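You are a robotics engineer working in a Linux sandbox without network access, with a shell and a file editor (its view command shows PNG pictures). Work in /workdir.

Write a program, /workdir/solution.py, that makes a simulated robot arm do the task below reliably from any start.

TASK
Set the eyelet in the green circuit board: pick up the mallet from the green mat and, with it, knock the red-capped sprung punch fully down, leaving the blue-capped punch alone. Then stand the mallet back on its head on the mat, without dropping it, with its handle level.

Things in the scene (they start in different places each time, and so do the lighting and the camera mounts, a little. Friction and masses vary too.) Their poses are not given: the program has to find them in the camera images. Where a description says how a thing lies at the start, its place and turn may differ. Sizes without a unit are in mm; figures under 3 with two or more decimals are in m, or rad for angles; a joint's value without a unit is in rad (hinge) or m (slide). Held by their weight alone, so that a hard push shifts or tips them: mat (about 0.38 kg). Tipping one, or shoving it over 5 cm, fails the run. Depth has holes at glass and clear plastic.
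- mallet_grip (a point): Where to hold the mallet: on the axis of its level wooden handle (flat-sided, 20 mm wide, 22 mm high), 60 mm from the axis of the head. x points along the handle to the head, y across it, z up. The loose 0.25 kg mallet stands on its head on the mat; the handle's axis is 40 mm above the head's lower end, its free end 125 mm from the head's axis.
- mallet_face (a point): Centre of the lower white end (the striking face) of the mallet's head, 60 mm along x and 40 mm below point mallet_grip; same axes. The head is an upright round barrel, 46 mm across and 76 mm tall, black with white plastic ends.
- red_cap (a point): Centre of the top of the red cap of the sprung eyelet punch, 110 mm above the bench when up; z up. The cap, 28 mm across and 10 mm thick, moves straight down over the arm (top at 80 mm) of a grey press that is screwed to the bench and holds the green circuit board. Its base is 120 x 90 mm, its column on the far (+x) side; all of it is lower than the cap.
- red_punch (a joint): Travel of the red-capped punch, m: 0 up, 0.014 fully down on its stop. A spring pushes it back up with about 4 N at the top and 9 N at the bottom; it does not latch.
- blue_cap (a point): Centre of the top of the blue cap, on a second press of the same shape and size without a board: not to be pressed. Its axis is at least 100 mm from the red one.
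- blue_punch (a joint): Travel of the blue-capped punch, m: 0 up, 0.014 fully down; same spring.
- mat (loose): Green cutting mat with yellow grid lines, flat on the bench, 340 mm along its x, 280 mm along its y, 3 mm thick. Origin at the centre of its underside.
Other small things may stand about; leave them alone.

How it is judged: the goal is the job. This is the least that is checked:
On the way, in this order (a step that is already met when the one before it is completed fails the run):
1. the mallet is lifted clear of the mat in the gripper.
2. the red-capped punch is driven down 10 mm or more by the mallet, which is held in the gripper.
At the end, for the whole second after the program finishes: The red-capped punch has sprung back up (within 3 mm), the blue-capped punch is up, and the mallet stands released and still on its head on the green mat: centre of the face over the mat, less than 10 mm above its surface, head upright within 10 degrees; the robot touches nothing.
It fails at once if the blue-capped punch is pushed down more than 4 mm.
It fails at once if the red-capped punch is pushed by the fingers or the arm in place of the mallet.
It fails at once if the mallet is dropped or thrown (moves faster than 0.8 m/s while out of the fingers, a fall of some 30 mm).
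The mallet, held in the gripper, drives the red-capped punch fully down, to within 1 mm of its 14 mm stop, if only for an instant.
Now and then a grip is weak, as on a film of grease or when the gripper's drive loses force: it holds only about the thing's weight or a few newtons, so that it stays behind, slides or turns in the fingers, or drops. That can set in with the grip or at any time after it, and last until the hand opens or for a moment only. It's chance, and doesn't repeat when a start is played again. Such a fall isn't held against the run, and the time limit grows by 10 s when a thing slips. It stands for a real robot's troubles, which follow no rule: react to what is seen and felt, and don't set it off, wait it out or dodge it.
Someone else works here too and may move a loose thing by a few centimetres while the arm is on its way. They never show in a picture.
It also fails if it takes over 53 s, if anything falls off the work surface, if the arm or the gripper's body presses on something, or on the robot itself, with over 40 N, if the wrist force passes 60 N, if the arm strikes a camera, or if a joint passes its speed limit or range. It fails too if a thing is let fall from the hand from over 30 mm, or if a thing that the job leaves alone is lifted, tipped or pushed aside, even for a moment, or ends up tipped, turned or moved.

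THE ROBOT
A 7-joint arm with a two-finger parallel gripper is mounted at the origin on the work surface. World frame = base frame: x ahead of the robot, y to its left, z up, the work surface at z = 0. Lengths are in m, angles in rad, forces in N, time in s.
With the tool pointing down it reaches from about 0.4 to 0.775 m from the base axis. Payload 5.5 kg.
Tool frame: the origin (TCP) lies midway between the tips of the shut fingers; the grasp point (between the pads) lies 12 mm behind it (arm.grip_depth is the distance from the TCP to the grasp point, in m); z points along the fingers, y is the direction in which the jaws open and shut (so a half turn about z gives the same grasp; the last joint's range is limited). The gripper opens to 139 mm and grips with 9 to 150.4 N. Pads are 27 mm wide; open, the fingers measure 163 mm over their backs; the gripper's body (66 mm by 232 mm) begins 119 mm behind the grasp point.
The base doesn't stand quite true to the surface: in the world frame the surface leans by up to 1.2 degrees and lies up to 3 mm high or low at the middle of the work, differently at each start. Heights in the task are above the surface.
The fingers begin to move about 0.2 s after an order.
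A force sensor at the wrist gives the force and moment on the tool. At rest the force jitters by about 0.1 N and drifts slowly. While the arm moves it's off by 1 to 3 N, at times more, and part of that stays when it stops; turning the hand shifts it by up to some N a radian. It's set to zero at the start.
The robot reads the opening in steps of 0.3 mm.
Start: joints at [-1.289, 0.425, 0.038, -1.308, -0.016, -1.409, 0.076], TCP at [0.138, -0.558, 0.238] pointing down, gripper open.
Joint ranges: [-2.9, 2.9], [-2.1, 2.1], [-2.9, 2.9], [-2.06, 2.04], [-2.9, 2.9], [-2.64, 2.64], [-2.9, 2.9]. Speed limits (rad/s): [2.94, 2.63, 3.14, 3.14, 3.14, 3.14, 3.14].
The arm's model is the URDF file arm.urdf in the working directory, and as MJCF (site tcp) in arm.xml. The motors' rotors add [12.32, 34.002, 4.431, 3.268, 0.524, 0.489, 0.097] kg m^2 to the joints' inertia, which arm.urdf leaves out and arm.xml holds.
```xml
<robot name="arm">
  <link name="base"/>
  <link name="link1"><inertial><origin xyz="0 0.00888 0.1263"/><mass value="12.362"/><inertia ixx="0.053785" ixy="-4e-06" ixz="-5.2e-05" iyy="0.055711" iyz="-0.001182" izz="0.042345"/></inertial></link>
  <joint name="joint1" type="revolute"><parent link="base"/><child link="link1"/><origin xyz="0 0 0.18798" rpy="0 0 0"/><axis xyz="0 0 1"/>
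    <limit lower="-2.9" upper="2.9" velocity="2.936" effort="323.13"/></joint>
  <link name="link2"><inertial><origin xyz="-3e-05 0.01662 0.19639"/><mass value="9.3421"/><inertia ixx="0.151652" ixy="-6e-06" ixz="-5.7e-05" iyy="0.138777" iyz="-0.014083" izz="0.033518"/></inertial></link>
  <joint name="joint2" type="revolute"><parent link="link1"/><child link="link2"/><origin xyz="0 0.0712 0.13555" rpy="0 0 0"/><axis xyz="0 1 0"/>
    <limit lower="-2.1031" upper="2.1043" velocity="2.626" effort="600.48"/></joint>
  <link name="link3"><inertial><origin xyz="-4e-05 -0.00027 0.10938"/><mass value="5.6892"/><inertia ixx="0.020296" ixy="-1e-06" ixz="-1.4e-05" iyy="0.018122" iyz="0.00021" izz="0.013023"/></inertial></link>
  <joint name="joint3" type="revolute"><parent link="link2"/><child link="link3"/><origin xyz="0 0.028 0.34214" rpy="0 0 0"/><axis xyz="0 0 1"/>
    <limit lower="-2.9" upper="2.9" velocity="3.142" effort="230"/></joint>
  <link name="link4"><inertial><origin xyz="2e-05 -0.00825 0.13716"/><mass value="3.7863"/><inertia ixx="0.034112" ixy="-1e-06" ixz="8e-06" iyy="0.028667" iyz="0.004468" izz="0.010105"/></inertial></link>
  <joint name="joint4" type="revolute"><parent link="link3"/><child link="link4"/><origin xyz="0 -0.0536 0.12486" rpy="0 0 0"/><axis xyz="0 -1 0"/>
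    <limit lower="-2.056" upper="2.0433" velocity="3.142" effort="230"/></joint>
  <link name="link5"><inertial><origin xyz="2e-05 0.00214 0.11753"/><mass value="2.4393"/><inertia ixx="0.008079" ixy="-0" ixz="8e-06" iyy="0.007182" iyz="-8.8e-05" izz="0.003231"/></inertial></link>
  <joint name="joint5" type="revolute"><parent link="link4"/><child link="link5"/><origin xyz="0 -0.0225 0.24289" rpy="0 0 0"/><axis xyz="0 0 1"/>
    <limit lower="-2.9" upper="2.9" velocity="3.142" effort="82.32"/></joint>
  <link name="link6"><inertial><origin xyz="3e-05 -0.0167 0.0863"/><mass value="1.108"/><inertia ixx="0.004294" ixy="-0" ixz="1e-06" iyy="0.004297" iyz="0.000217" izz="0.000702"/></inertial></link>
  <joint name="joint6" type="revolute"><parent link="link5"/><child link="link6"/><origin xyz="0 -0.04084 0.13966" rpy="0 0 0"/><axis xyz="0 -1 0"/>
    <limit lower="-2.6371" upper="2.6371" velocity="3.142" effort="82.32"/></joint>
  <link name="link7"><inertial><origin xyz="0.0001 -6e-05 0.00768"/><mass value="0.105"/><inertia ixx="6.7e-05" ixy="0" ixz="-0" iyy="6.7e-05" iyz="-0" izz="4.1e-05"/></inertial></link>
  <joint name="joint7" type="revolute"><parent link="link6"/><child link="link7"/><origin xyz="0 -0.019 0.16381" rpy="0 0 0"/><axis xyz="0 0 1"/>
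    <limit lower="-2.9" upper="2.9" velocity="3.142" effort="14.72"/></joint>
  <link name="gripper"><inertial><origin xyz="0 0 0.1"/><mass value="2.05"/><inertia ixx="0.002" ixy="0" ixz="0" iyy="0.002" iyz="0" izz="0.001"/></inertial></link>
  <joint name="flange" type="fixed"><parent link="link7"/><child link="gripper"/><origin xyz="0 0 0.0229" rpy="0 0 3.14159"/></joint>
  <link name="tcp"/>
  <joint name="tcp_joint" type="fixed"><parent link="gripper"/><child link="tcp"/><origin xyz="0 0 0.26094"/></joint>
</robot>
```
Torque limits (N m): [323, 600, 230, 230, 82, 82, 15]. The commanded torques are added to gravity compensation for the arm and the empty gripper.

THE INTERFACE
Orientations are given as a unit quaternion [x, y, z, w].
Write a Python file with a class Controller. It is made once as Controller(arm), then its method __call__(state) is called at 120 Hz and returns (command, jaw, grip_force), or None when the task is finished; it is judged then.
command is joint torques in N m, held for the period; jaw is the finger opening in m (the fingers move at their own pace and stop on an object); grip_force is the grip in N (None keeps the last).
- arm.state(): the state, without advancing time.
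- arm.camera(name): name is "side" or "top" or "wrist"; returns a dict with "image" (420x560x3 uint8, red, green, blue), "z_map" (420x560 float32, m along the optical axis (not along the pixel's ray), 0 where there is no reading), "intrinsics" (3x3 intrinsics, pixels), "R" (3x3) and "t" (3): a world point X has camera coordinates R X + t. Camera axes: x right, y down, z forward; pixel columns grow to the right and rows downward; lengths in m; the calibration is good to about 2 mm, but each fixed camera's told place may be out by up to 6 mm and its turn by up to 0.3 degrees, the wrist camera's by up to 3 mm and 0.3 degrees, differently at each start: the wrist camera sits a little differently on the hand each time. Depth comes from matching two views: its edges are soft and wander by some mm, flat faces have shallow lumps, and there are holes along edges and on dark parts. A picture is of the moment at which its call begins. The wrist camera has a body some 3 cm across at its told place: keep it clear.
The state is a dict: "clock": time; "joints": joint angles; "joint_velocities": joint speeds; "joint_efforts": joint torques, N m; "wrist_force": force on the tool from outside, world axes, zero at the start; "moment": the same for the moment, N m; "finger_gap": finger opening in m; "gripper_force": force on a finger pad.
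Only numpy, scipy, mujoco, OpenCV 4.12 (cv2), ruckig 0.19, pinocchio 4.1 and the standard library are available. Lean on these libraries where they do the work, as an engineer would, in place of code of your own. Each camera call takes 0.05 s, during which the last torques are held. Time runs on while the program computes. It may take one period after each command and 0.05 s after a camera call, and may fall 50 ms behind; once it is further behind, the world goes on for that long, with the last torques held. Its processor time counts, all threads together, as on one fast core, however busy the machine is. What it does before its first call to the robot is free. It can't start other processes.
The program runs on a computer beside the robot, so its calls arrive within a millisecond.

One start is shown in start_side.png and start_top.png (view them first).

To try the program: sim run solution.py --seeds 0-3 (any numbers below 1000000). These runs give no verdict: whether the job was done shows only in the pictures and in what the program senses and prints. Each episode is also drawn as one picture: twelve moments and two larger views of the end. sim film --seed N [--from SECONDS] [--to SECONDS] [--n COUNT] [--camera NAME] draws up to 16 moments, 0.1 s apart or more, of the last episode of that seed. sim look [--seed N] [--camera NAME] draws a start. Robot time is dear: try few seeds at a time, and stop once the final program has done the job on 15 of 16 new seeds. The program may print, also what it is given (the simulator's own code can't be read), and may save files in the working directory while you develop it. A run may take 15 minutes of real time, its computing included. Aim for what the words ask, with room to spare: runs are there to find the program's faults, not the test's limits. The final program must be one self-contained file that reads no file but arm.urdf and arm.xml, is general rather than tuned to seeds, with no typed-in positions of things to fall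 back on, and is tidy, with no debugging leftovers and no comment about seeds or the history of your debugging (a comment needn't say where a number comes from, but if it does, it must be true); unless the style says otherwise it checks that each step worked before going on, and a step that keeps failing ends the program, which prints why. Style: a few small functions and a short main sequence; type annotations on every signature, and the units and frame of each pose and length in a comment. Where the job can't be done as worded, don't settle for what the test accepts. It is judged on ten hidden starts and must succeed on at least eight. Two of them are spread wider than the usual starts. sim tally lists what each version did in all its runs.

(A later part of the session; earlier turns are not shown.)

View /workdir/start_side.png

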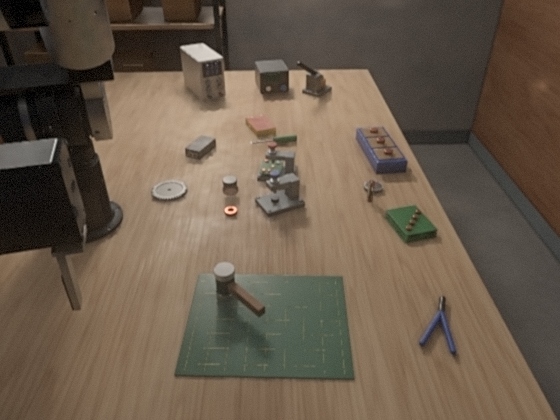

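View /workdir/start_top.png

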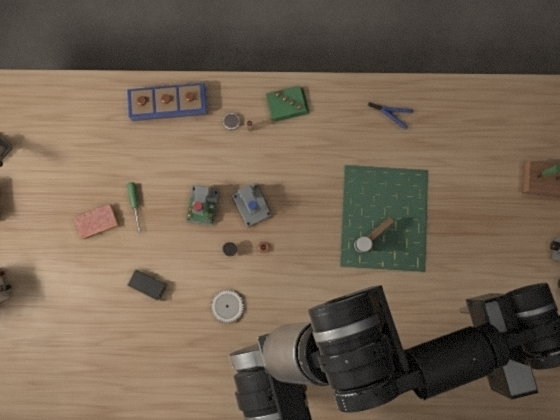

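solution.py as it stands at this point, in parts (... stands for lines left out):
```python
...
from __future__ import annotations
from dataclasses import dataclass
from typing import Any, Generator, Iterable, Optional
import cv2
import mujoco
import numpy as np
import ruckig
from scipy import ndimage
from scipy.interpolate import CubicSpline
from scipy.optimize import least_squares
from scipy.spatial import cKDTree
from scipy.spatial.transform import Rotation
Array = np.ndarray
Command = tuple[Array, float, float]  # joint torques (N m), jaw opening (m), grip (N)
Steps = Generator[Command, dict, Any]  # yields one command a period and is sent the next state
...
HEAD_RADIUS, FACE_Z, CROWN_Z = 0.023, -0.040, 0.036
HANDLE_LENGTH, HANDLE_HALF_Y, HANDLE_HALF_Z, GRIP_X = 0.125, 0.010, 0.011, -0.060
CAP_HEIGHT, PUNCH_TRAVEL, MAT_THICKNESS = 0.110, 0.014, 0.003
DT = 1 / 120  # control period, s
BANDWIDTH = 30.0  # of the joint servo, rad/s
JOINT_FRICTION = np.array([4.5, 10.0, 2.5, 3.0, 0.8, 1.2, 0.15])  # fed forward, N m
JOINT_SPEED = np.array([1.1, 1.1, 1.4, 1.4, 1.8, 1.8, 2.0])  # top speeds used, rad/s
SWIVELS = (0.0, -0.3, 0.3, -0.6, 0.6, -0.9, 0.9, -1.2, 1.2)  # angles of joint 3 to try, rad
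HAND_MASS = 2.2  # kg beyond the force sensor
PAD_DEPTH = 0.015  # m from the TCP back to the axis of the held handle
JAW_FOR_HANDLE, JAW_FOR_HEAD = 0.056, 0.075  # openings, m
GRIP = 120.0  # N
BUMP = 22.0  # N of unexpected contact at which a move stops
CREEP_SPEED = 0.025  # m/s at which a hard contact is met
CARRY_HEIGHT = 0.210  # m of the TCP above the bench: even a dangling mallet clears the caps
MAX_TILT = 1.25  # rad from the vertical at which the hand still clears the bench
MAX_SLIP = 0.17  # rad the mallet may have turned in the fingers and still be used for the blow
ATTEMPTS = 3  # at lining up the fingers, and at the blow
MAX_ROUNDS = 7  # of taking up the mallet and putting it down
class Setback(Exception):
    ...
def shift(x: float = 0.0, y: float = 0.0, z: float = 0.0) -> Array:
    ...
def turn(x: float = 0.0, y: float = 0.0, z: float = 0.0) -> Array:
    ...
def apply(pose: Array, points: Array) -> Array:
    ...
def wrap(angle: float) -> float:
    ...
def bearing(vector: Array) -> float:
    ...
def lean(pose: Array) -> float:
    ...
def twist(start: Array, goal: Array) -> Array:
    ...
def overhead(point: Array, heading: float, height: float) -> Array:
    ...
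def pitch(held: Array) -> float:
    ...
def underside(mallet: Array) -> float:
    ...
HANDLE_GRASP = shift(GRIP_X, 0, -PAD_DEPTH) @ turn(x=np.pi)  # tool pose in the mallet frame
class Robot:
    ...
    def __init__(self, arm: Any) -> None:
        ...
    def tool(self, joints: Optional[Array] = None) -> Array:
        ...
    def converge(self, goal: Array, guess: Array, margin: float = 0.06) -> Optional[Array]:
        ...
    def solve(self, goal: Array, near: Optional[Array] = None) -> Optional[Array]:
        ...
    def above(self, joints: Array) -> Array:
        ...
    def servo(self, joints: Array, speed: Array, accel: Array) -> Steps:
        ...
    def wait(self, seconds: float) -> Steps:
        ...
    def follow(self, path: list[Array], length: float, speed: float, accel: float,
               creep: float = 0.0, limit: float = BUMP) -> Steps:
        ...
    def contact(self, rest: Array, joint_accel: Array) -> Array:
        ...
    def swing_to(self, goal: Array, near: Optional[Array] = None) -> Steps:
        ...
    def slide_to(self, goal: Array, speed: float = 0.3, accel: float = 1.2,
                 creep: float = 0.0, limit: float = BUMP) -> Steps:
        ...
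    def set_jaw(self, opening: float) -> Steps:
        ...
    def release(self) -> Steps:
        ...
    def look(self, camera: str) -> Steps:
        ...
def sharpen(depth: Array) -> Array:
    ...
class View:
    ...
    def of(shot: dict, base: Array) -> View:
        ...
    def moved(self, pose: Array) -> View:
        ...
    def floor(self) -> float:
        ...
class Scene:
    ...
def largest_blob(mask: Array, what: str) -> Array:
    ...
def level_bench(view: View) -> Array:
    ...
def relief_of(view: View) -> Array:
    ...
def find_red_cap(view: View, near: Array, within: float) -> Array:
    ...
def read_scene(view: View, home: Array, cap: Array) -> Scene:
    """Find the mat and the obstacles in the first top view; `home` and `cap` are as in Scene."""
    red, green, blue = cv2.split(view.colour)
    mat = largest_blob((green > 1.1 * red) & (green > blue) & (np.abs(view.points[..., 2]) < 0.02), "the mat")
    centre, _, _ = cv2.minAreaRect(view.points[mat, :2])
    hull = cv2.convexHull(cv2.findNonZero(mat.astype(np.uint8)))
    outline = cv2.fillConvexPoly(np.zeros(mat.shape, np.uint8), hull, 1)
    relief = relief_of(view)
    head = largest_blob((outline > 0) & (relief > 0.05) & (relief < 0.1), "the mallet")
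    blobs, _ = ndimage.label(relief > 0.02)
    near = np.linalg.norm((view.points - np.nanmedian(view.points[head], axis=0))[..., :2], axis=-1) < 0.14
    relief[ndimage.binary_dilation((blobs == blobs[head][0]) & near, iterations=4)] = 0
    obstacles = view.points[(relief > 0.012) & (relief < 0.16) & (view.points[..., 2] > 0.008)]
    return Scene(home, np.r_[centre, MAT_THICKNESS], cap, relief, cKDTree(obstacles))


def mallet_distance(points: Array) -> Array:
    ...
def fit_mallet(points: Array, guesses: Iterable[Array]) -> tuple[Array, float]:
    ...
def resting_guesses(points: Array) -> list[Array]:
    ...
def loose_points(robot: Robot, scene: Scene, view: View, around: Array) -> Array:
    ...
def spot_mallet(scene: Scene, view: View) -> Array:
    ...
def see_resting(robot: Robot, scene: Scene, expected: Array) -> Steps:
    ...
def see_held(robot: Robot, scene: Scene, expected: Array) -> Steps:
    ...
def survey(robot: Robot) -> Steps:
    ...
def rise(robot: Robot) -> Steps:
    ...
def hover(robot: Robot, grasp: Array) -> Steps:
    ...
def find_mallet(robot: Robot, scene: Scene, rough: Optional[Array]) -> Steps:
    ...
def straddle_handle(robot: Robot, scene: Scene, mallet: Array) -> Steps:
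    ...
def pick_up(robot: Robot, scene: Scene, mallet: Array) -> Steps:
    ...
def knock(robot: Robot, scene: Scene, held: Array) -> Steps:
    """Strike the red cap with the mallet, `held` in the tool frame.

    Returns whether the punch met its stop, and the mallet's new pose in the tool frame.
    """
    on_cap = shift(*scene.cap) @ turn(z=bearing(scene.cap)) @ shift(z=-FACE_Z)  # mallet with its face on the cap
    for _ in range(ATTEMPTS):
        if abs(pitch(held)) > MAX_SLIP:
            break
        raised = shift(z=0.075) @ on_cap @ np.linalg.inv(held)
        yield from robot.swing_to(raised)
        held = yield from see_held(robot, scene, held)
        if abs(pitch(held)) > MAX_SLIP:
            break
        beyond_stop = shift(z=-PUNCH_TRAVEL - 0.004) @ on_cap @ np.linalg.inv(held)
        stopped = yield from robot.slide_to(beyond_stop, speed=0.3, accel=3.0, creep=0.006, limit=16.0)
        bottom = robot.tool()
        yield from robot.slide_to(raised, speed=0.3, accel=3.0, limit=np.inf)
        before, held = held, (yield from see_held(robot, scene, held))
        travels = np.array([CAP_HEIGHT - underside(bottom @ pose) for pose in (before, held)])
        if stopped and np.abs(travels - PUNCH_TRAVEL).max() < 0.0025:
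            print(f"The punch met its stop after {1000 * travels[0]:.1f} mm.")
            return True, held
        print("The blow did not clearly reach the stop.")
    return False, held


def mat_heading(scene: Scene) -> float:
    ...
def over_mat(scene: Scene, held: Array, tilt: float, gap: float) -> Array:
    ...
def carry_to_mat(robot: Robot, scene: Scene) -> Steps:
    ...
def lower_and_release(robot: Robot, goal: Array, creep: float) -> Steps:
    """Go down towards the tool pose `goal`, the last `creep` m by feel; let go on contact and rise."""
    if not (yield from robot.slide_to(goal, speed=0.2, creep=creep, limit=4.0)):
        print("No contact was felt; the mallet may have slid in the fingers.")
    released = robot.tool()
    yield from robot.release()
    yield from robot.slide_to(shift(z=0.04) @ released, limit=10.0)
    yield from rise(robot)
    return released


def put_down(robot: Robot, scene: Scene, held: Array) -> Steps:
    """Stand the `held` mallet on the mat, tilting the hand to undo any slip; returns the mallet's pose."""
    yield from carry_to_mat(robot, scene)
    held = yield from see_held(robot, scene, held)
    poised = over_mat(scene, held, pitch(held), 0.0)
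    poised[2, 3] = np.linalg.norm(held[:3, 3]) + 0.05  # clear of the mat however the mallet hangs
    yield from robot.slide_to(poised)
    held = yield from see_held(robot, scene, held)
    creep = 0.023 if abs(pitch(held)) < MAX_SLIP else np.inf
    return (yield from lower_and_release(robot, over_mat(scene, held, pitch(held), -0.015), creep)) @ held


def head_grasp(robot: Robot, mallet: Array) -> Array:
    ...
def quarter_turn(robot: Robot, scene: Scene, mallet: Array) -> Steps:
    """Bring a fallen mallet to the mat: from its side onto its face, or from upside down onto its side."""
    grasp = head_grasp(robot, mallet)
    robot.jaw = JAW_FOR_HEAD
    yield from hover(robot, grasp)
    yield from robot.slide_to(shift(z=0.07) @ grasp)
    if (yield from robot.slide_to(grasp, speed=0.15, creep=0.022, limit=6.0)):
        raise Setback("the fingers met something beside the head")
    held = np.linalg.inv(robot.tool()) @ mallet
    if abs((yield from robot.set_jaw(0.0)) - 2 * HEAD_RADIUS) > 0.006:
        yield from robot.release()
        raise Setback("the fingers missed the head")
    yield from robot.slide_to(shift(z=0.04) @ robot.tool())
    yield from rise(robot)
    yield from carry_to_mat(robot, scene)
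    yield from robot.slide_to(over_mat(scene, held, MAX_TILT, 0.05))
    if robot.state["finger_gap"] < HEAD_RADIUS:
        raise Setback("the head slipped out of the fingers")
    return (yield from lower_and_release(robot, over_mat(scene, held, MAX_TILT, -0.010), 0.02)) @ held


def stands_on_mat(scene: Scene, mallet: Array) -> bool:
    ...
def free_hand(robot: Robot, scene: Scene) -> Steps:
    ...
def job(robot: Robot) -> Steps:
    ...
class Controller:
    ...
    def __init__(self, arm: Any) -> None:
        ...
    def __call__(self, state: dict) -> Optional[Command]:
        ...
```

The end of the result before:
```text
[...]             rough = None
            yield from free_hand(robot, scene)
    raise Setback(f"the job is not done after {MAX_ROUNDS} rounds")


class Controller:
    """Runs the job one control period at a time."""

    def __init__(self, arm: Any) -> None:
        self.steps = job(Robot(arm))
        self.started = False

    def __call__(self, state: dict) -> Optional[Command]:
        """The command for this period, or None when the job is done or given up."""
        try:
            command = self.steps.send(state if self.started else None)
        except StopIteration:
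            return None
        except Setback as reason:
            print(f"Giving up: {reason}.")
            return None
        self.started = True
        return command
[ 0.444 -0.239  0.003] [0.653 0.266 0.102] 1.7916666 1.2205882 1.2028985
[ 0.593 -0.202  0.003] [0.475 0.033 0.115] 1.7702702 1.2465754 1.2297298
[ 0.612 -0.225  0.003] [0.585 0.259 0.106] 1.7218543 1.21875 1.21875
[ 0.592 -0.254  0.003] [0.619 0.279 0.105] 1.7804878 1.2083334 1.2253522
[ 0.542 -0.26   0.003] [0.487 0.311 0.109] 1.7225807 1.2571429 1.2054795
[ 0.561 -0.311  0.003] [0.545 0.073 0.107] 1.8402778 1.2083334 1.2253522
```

```bash
cd /workdir; python - <<'E'
exec(open('dev/ed.py').read())
rep('''(green > 1.1 * red) & (green > blue) &''','''(green > 1.05 * np.maximum(red, blue)) &''')
rep("GRIP = 120.0","GRIP = 90.0")
rep('''    poised[2, 3] = np.linalg.norm(held[:3, 3]) + 0.05  # clear''','''    poised[2, 3] = np.linalg.norm(held[:3, 3]) + 0.05  # m; clear''')
rep('''"""Strike the red cap with the mallet, `held` in the tool frame.

    Returns''','''"""Strike the red cap with the mallet, `held` in the tool frame.

    The blow lands at speed and brakes over the punch's travel, so that the hard stop is met gently.
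    Returns''')
rep('''"""Go down towards the tool pose `goal`, the last `creep` m by feel; let go on contact and rise."""''','''"""Go down towards the tool pose `goal`, the last `creep` m by feel, let go and rise.

    Returns the tool pose at which the fingers opened.
    """''')
rep('''"""Bring a fallen mallet to the mat: from its side onto its face, or from upside down onto its side."""''','''"""Bring a fallen mallet to the mat: from its side onto its face, or from upside down onto its side.

    Returns its rough new pose.
    """''')
save()
E
sim run solution.py --seeds 100-107 | grep -v drawn
```

```text
seed 100: ran (26.16 s)
  peaks (forces smoothed over 0.04 s; joint_speed as a share of its limit): {'wrist_N': 13.33, 'joint_speed': 0.48}
  printed:
    Setback: the mallet stayed behind when the hand rose.
    The punch met its stop after 14.4 mm.
    Done: the mallet stands on the mat.
seed 101: ran (17.32 s)
  peaks (forces smoothed over 0.04 s; joint_speed as a share of its limit): {'wrist_N': 15.97, 'joint_speed': 0.62}
  printed:
    The punch met its stop after 14.5 mm.
    Done: the mallet stands on the mat.
seed 102: ran (18.06 s)
  peaks (forces smoothed over 0.04 s; joint_speed as a share of its limit): {'wrist_N': 12.78, 'joint_speed': 0.64}
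  printed:
    The punch met its stop after 14.7 mm.
    Done: the mallet stands on the mat.
seed 103: ran (16.99 s)
  peaks (forces smoothed over 0.04 s; joint_speed as a share of its limit): {'wrist_N': 16.2, 'joint_speed': 0.64}
  printed:
    The punch met its stop after 14.9 mm.
    Done: the mallet stands on the mat.
seed 104: ran (18.59 s)
  peaks (forces smoothed over 0.04 s; joint_speed as a share of its limit): {'wrist_N': 13.24, 'joint_speed': 0.64}
  printed:
    The punch met its stop after 14.8 mm.
    Done: the mallet stands on the mat.
seed 105: ran (17.99 s)
  peaks (forces smoothed over 0.04 s; joint_speed as a share of its limit): {'wrist_N': 15.12, 'joint_speed': 0.64}
  printed:
    The punch met its stop after 14.7 mm.
    Done: the mallet stands on the mat.
seed 106: ran (25.56 s)
  peaks (forces smoothed over 0.04 s; joint_speed as a share of its limit): {'wrist_N': 12.85, 'joint_speed': 0.64}
  printed:
    Setback: the mallet stayed behind when the hand rose.
    The punch met its stop after 14.7 mm.
    Done: the mallet stands on the mat.
seed 107: ran (18.27 s)
  peaks (forces smoothed over 0.04 s; joint_speed as a share of its limit): {'wrist_N': 13.49, 'joint_speed': 0.5}
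  printed:
    The punch met its stop after 14.3 mm.
    Done: the mallet stands on the mat.
8 run
```

```bash
cd /workdir; sim film --seed 100 --from 5.8 --to 8.8 --n 12 --camera wrist; sim film --seed 106 --from 5.8 --to 8.8 --n 12 --camera wrist; ls -t pics | head -12
```

```text
picture: /workdir/pics/part_1_100.png
picture: /workdir/pics/part_2_106.png
part_2_106.png
part_1_100.png
film_33_107.png
film_33_106.png
film_33_105.png
film_33_104.png
film_33_103.png
film_33_102.png
film_33_101.png
film_33_100.png
film_25_5.png
film_24_5.png
```

View /workdir/pics/part_1_100.png

View /workdir/pics/part_2_106.png

View /workdir/pics/film_33_104.png

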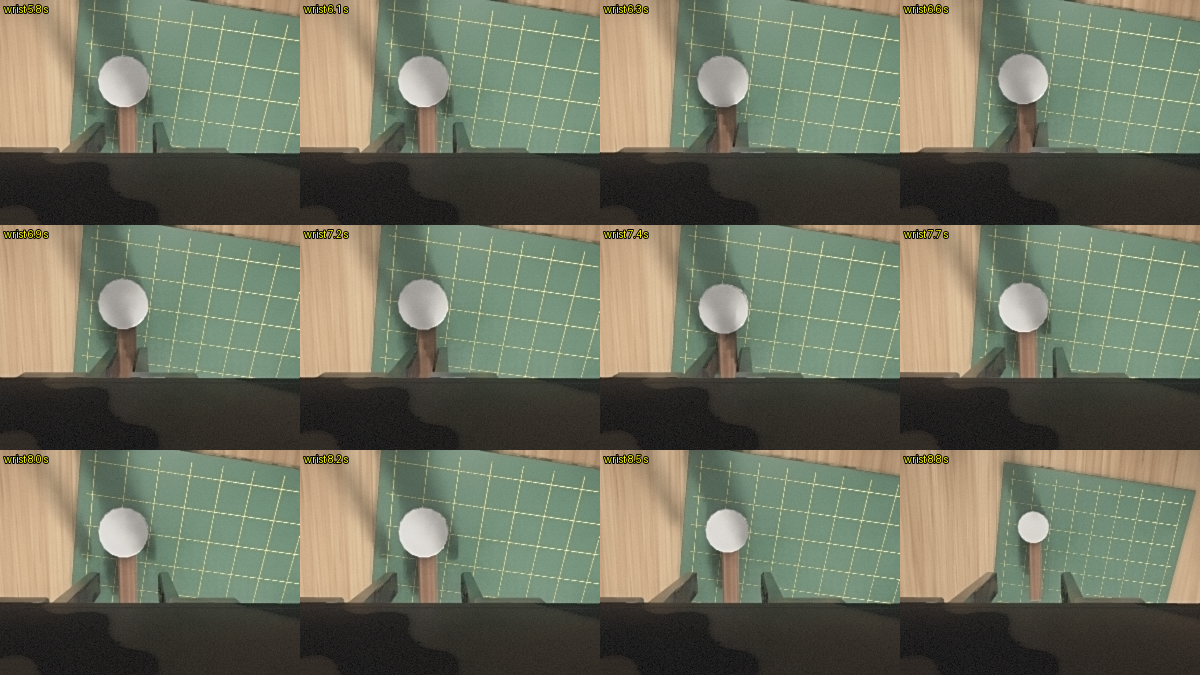

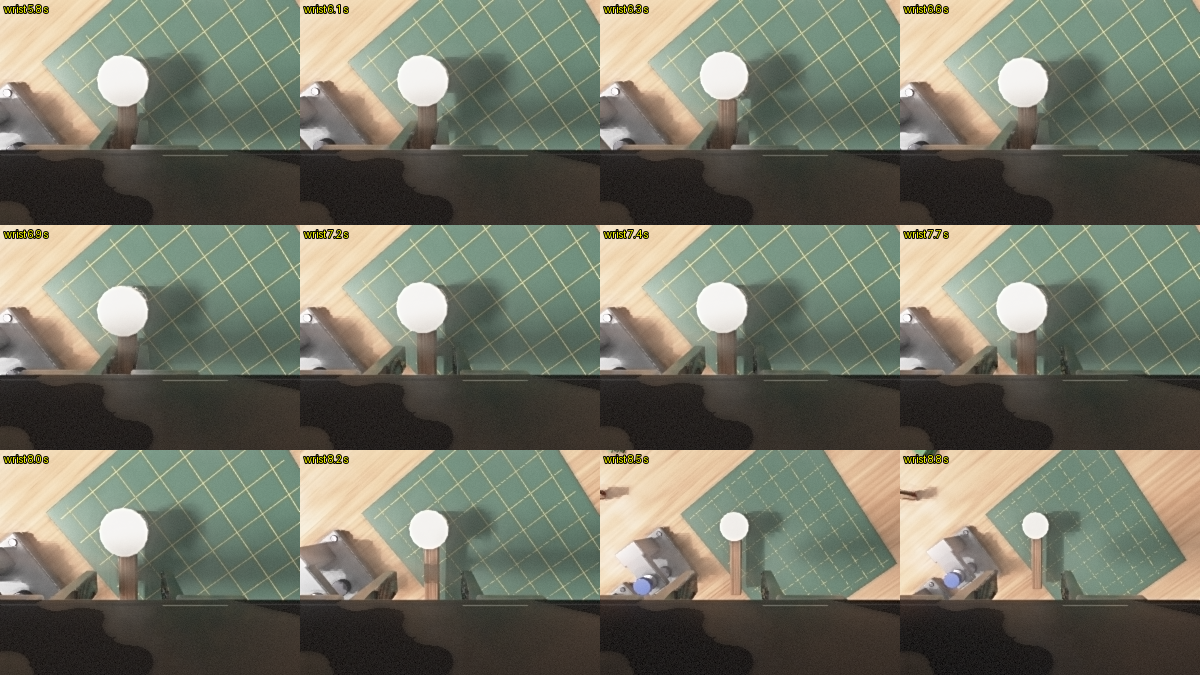

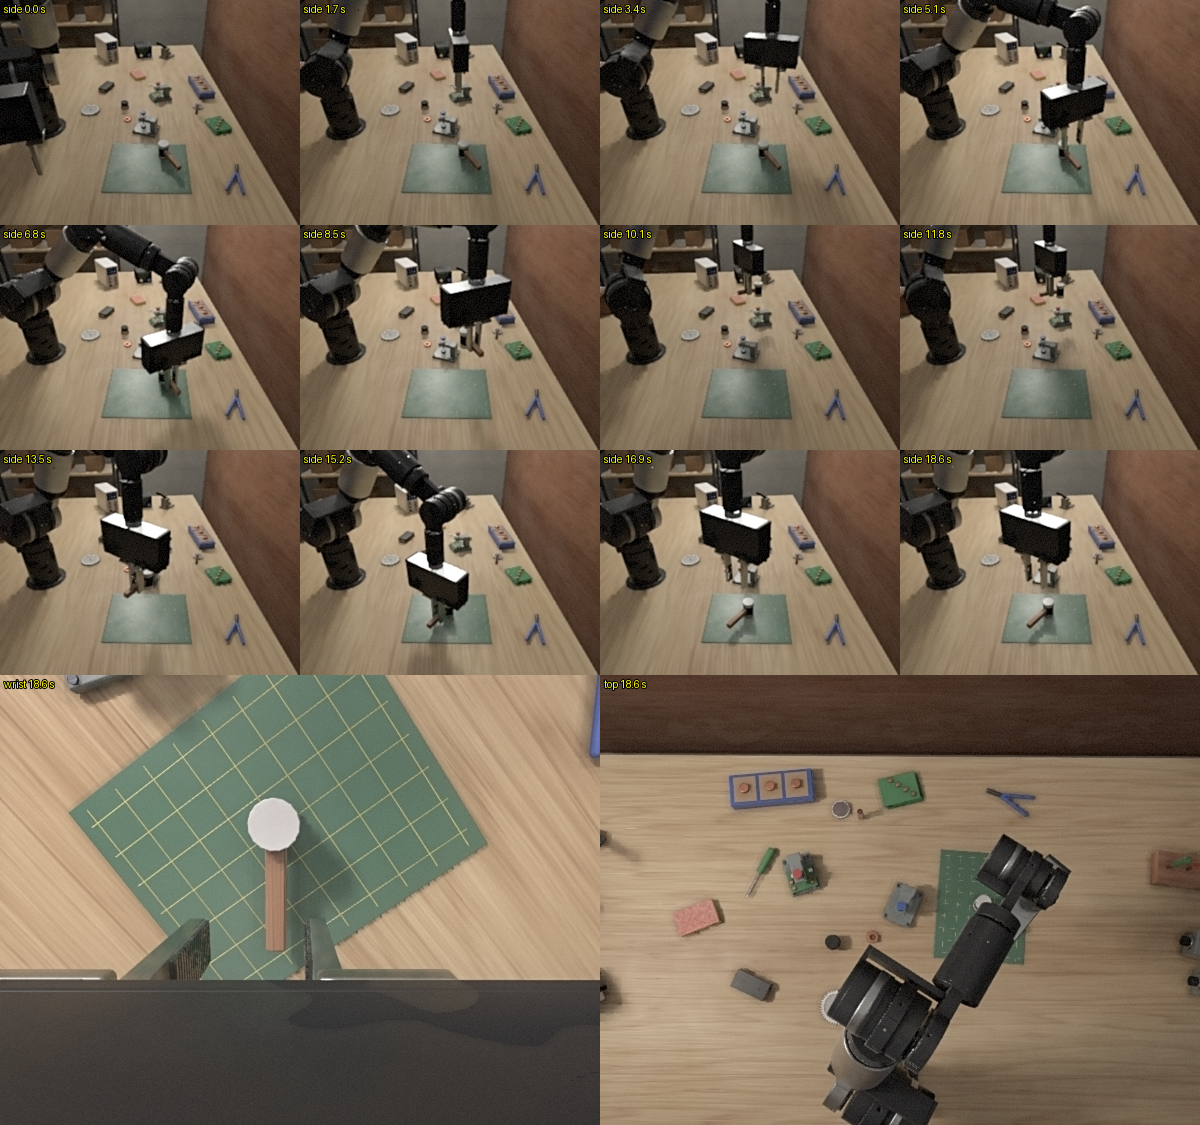

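```bash
cd /workdir; sim run solution.py --seeds 108-115 | grep -v drawn; ls -t pics | head -8
```

```text
seed 108: ran (25.32 s)
  peaks (forces smoothed over 0.04 s; joint_speed as a share of its limit): {'wrist_N': 11.89, 'joint_speed': 0.56}
  printed:
    Setback: the mallet stayed behind when the hand rose.
    The punch met its stop after 14.7 mm.
    Done: the mallet stands on the mat.
seed 109: ran (19.01 s)
  peaks (forces smoothed over 0.04 s; joint_speed as a share of its limit): {'wrist_N': 14.17, 'joint_speed': 0.64}
  printed:
    The punch met its stop after 14.9 mm.
    Done: the mallet stands on the mat.
seed 110: ran (17.86 s)
  peaks (forces smoothed over 0.04 s; joint_speed as a share of its limit): {'wrist_N': 13.03, 'joint_speed': 0.49}
  printed:
    The punch met its stop after 14.5 mm.
    Done: the mallet stands on the mat.
seed 111: ran (17.67 s)
  peaks (forces smoothed over 0.04 s; joint_speed as a share of its limit): {'wrist_N': 15.34, 'joint_speed': 0.51}
  printed:
    The punch met its stop after 14.7 mm.
    Done: the mallet stands on the mat.
seed 112: ran (16.98 s)
  peaks (forces smoothed over 0.04 s; joint_speed as a share of its limit): {'wrist_N': 14.49, 'joint_speed': 0.64}
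  printed:
    The punch met its stop after 14.4 mm.
    Done: the mallet stands on the mat.
seed 113: ran (18.12 s)
  peaks (forces smoothed over 0.04 s; joint_speed as a share of its limit): {'wrist_N': 14.9, 'joint_speed': 0.64}
  printed:
    The punch met its stop after 14.3 mm.
    Done: the mallet stands on the mat.
seed 114: ran (18.25 s)
  peaks (forces smoothed over 0.04 s; joint_speed as a share of its limit): {'wrist_N': 13.72, 'joint_speed': 0.64}
  printed:
    The punch met its stop after 14.5 mm.
    Done: the mallet stands on the mat.
seed 115: ran (18.4 s)
  peaks (forces smoothed over 0.04 s; joint_speed as a share of its limit): {'wrist_N': 15.8, 'joint_speed': 0.64}
  printed:
    The punch met its stop after 15.0 mm.
    Done: the mallet stands on the mat.
8 run
film_41_115.png
film_41_114.png
film_41_113.png
film_41_112.png
film_41_111.png
film_41_110.png
film_41_109.png
film_41_108.png
```

```bash
cd /workdir; python - <<'E'
import cv2,glob,numpy as np
fs=sorted(glob.glob('pics/film_33_*')+glob.glob('pics/film_41_*'))
I=[cv2.resize(cv2.imread(f)[675:],None,fx=.5,fy=.5,interpolation=cv2.INTER_AREA) for f in fs]
I+= [I[0]*0]*2
cv2.imwrite('m.png',np.vstack([np.hstack(I[i:i+3]) for i in range(0,18,3)]))
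E
python dev/kin.py | grep "{" | cut -c1-150; sim tally solution.py | tail -25; awk 'length>120' solution.py; wc -l solution.py
```

View /workdir/m.png

```text
stand {'ok': 297, ('pick', "a straight move would leave the joints' range"): 1, ('pick', 'a pose is out of reach'): 2} [ 1.342  0.042  0.    10.2    0
slip {'ok': 300} [ 1.296  0.054  0.    10.51   0.     7.377] [ 2.     0.692  0.002 14.093  0.644 10.951]
lie {'ok': 297, ('qt', 'a pose is out of reach'): 3} [1.999 0.05  0.    9.627 0.061 8.166] [ 2.     0.456  0.004 13.712  0.321 16.481]
inv {'ok': 300} [1.999 0.114 0.    9.839 1.632 7.278] [ 2.     0.695  0.01  13.922  1.762 15.677]
version 1, dev/grab.py: 6 runs, on seeds 0-5; peak wrist force 0 N, highest fall 0 mm, largest shift of a thing to be left alone 0 mm
version 2, dev/t1.py: 2 runs, on seeds 1-2; peak wrist force 4 N, highest fall 0 mm, largest shift of a thing to be left alone 0 mm
version 3, dev/dbg.py: 2 runs, on seeds 0-1; peak wrist force 17 N, highest fall 0 mm, largest shift of a thing to be left alone 0 mm
version 4, dev/dbg.py: 10 runs, on seeds 2-11; peak wrist force 17 N, highest fall 0 mm, largest shift of a thing to be left alone 0 mm
version 5, dev/dbg.py: 2 runs, on seeds 5,11; peak wrist force 14 N, highest fall 0 mm, largest shift of a thing to be left alone 0 mm
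version 6, dev/dbg.py: 2 runs, on seeds 4-5; peak wrist force 14 N, highest fall 155 mm, largest shift of a thing to be left alone 0 mm
version 7, dev/dbg.py: 1 runs, on seeds 5; peak wrist force 13 N, highest fall 1 mm, largest shift of a thing to be left alone 0 mm
version 8, solution.py as it stands: 16 runs, on seeds 100-115; peak wrist force 16 N, highest fall 0 mm, largest shift of a thing to be left alone 0 mm
724 solution.py
```

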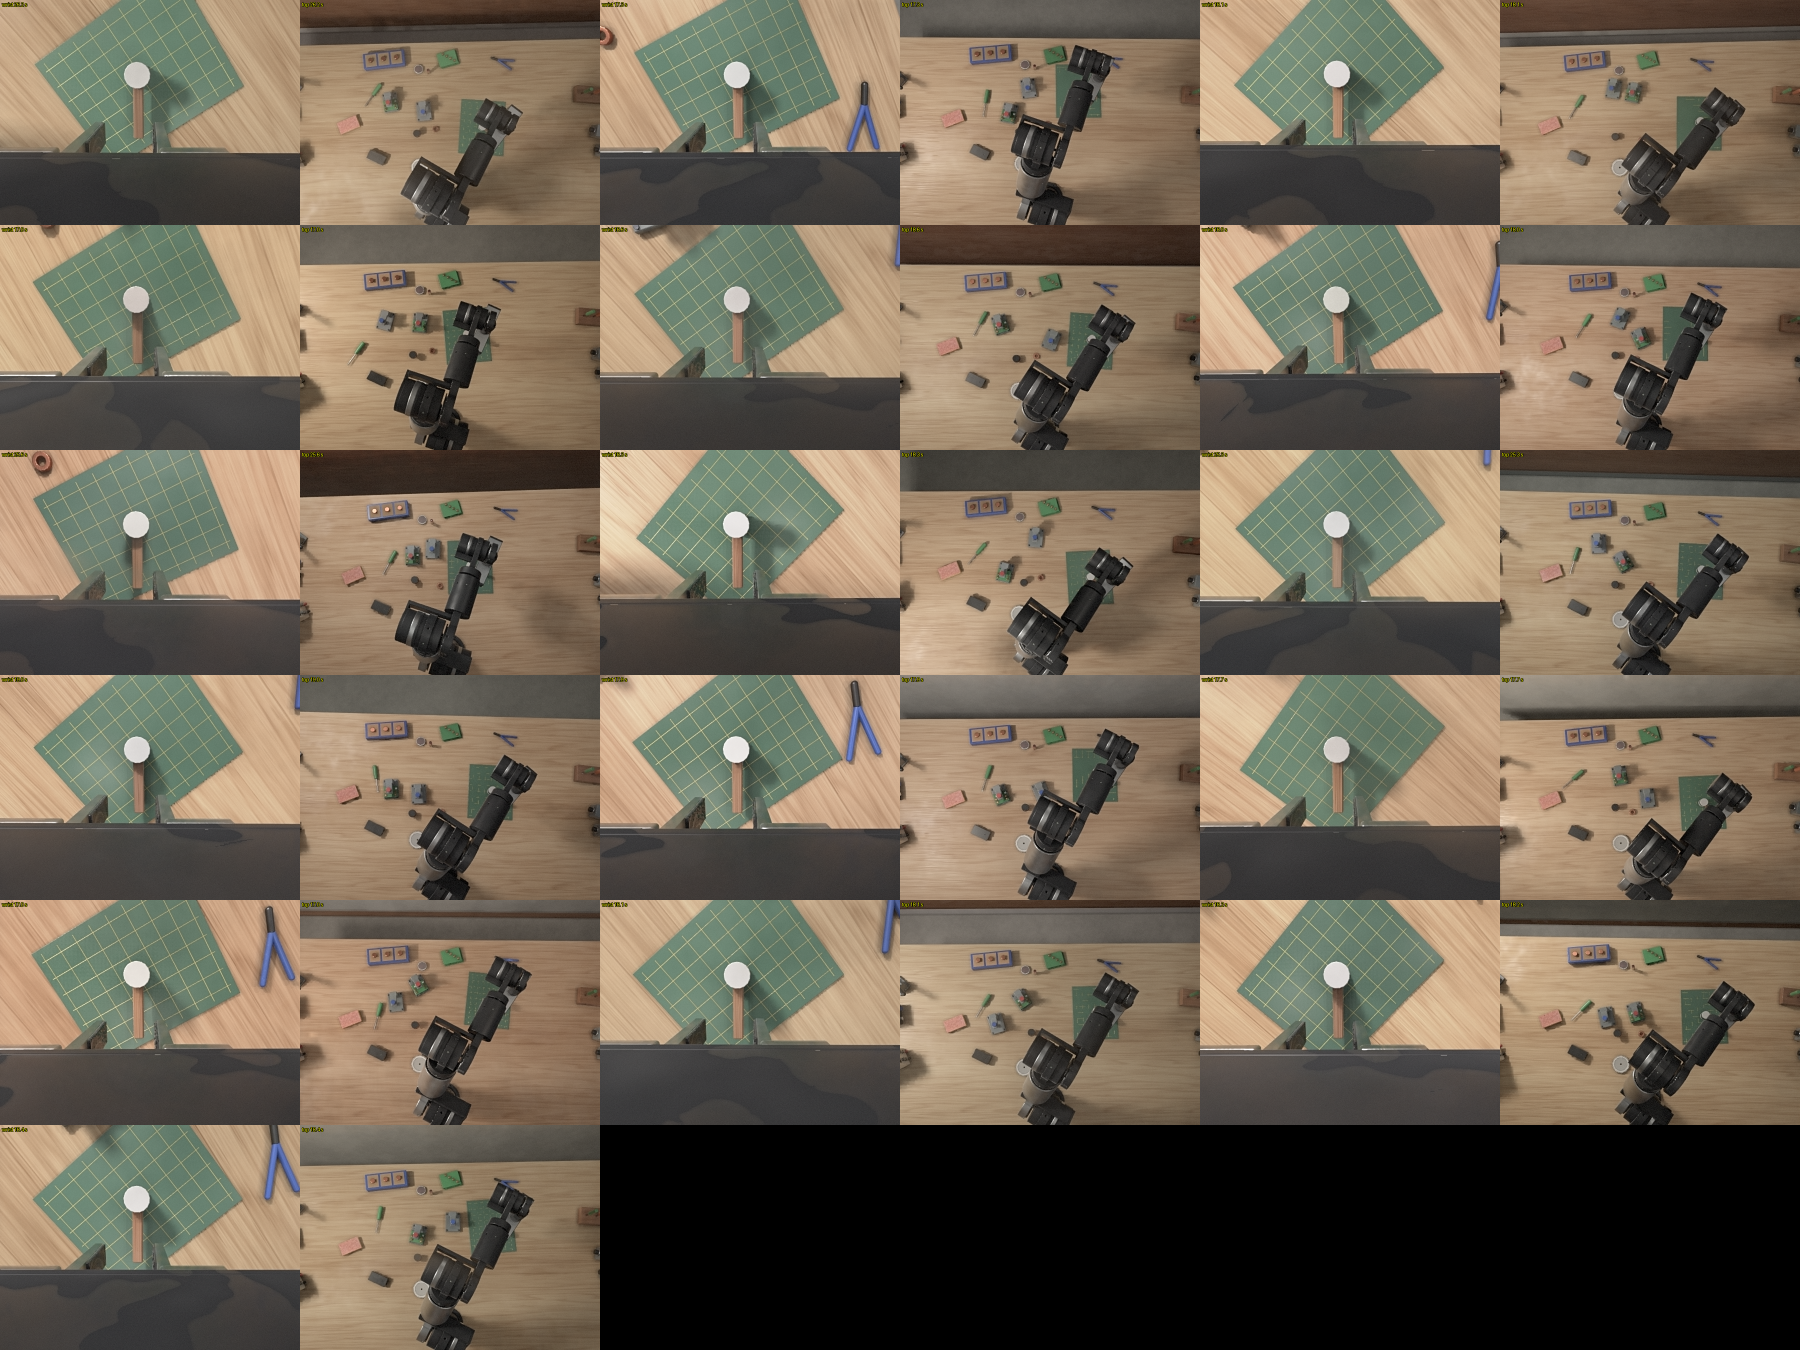

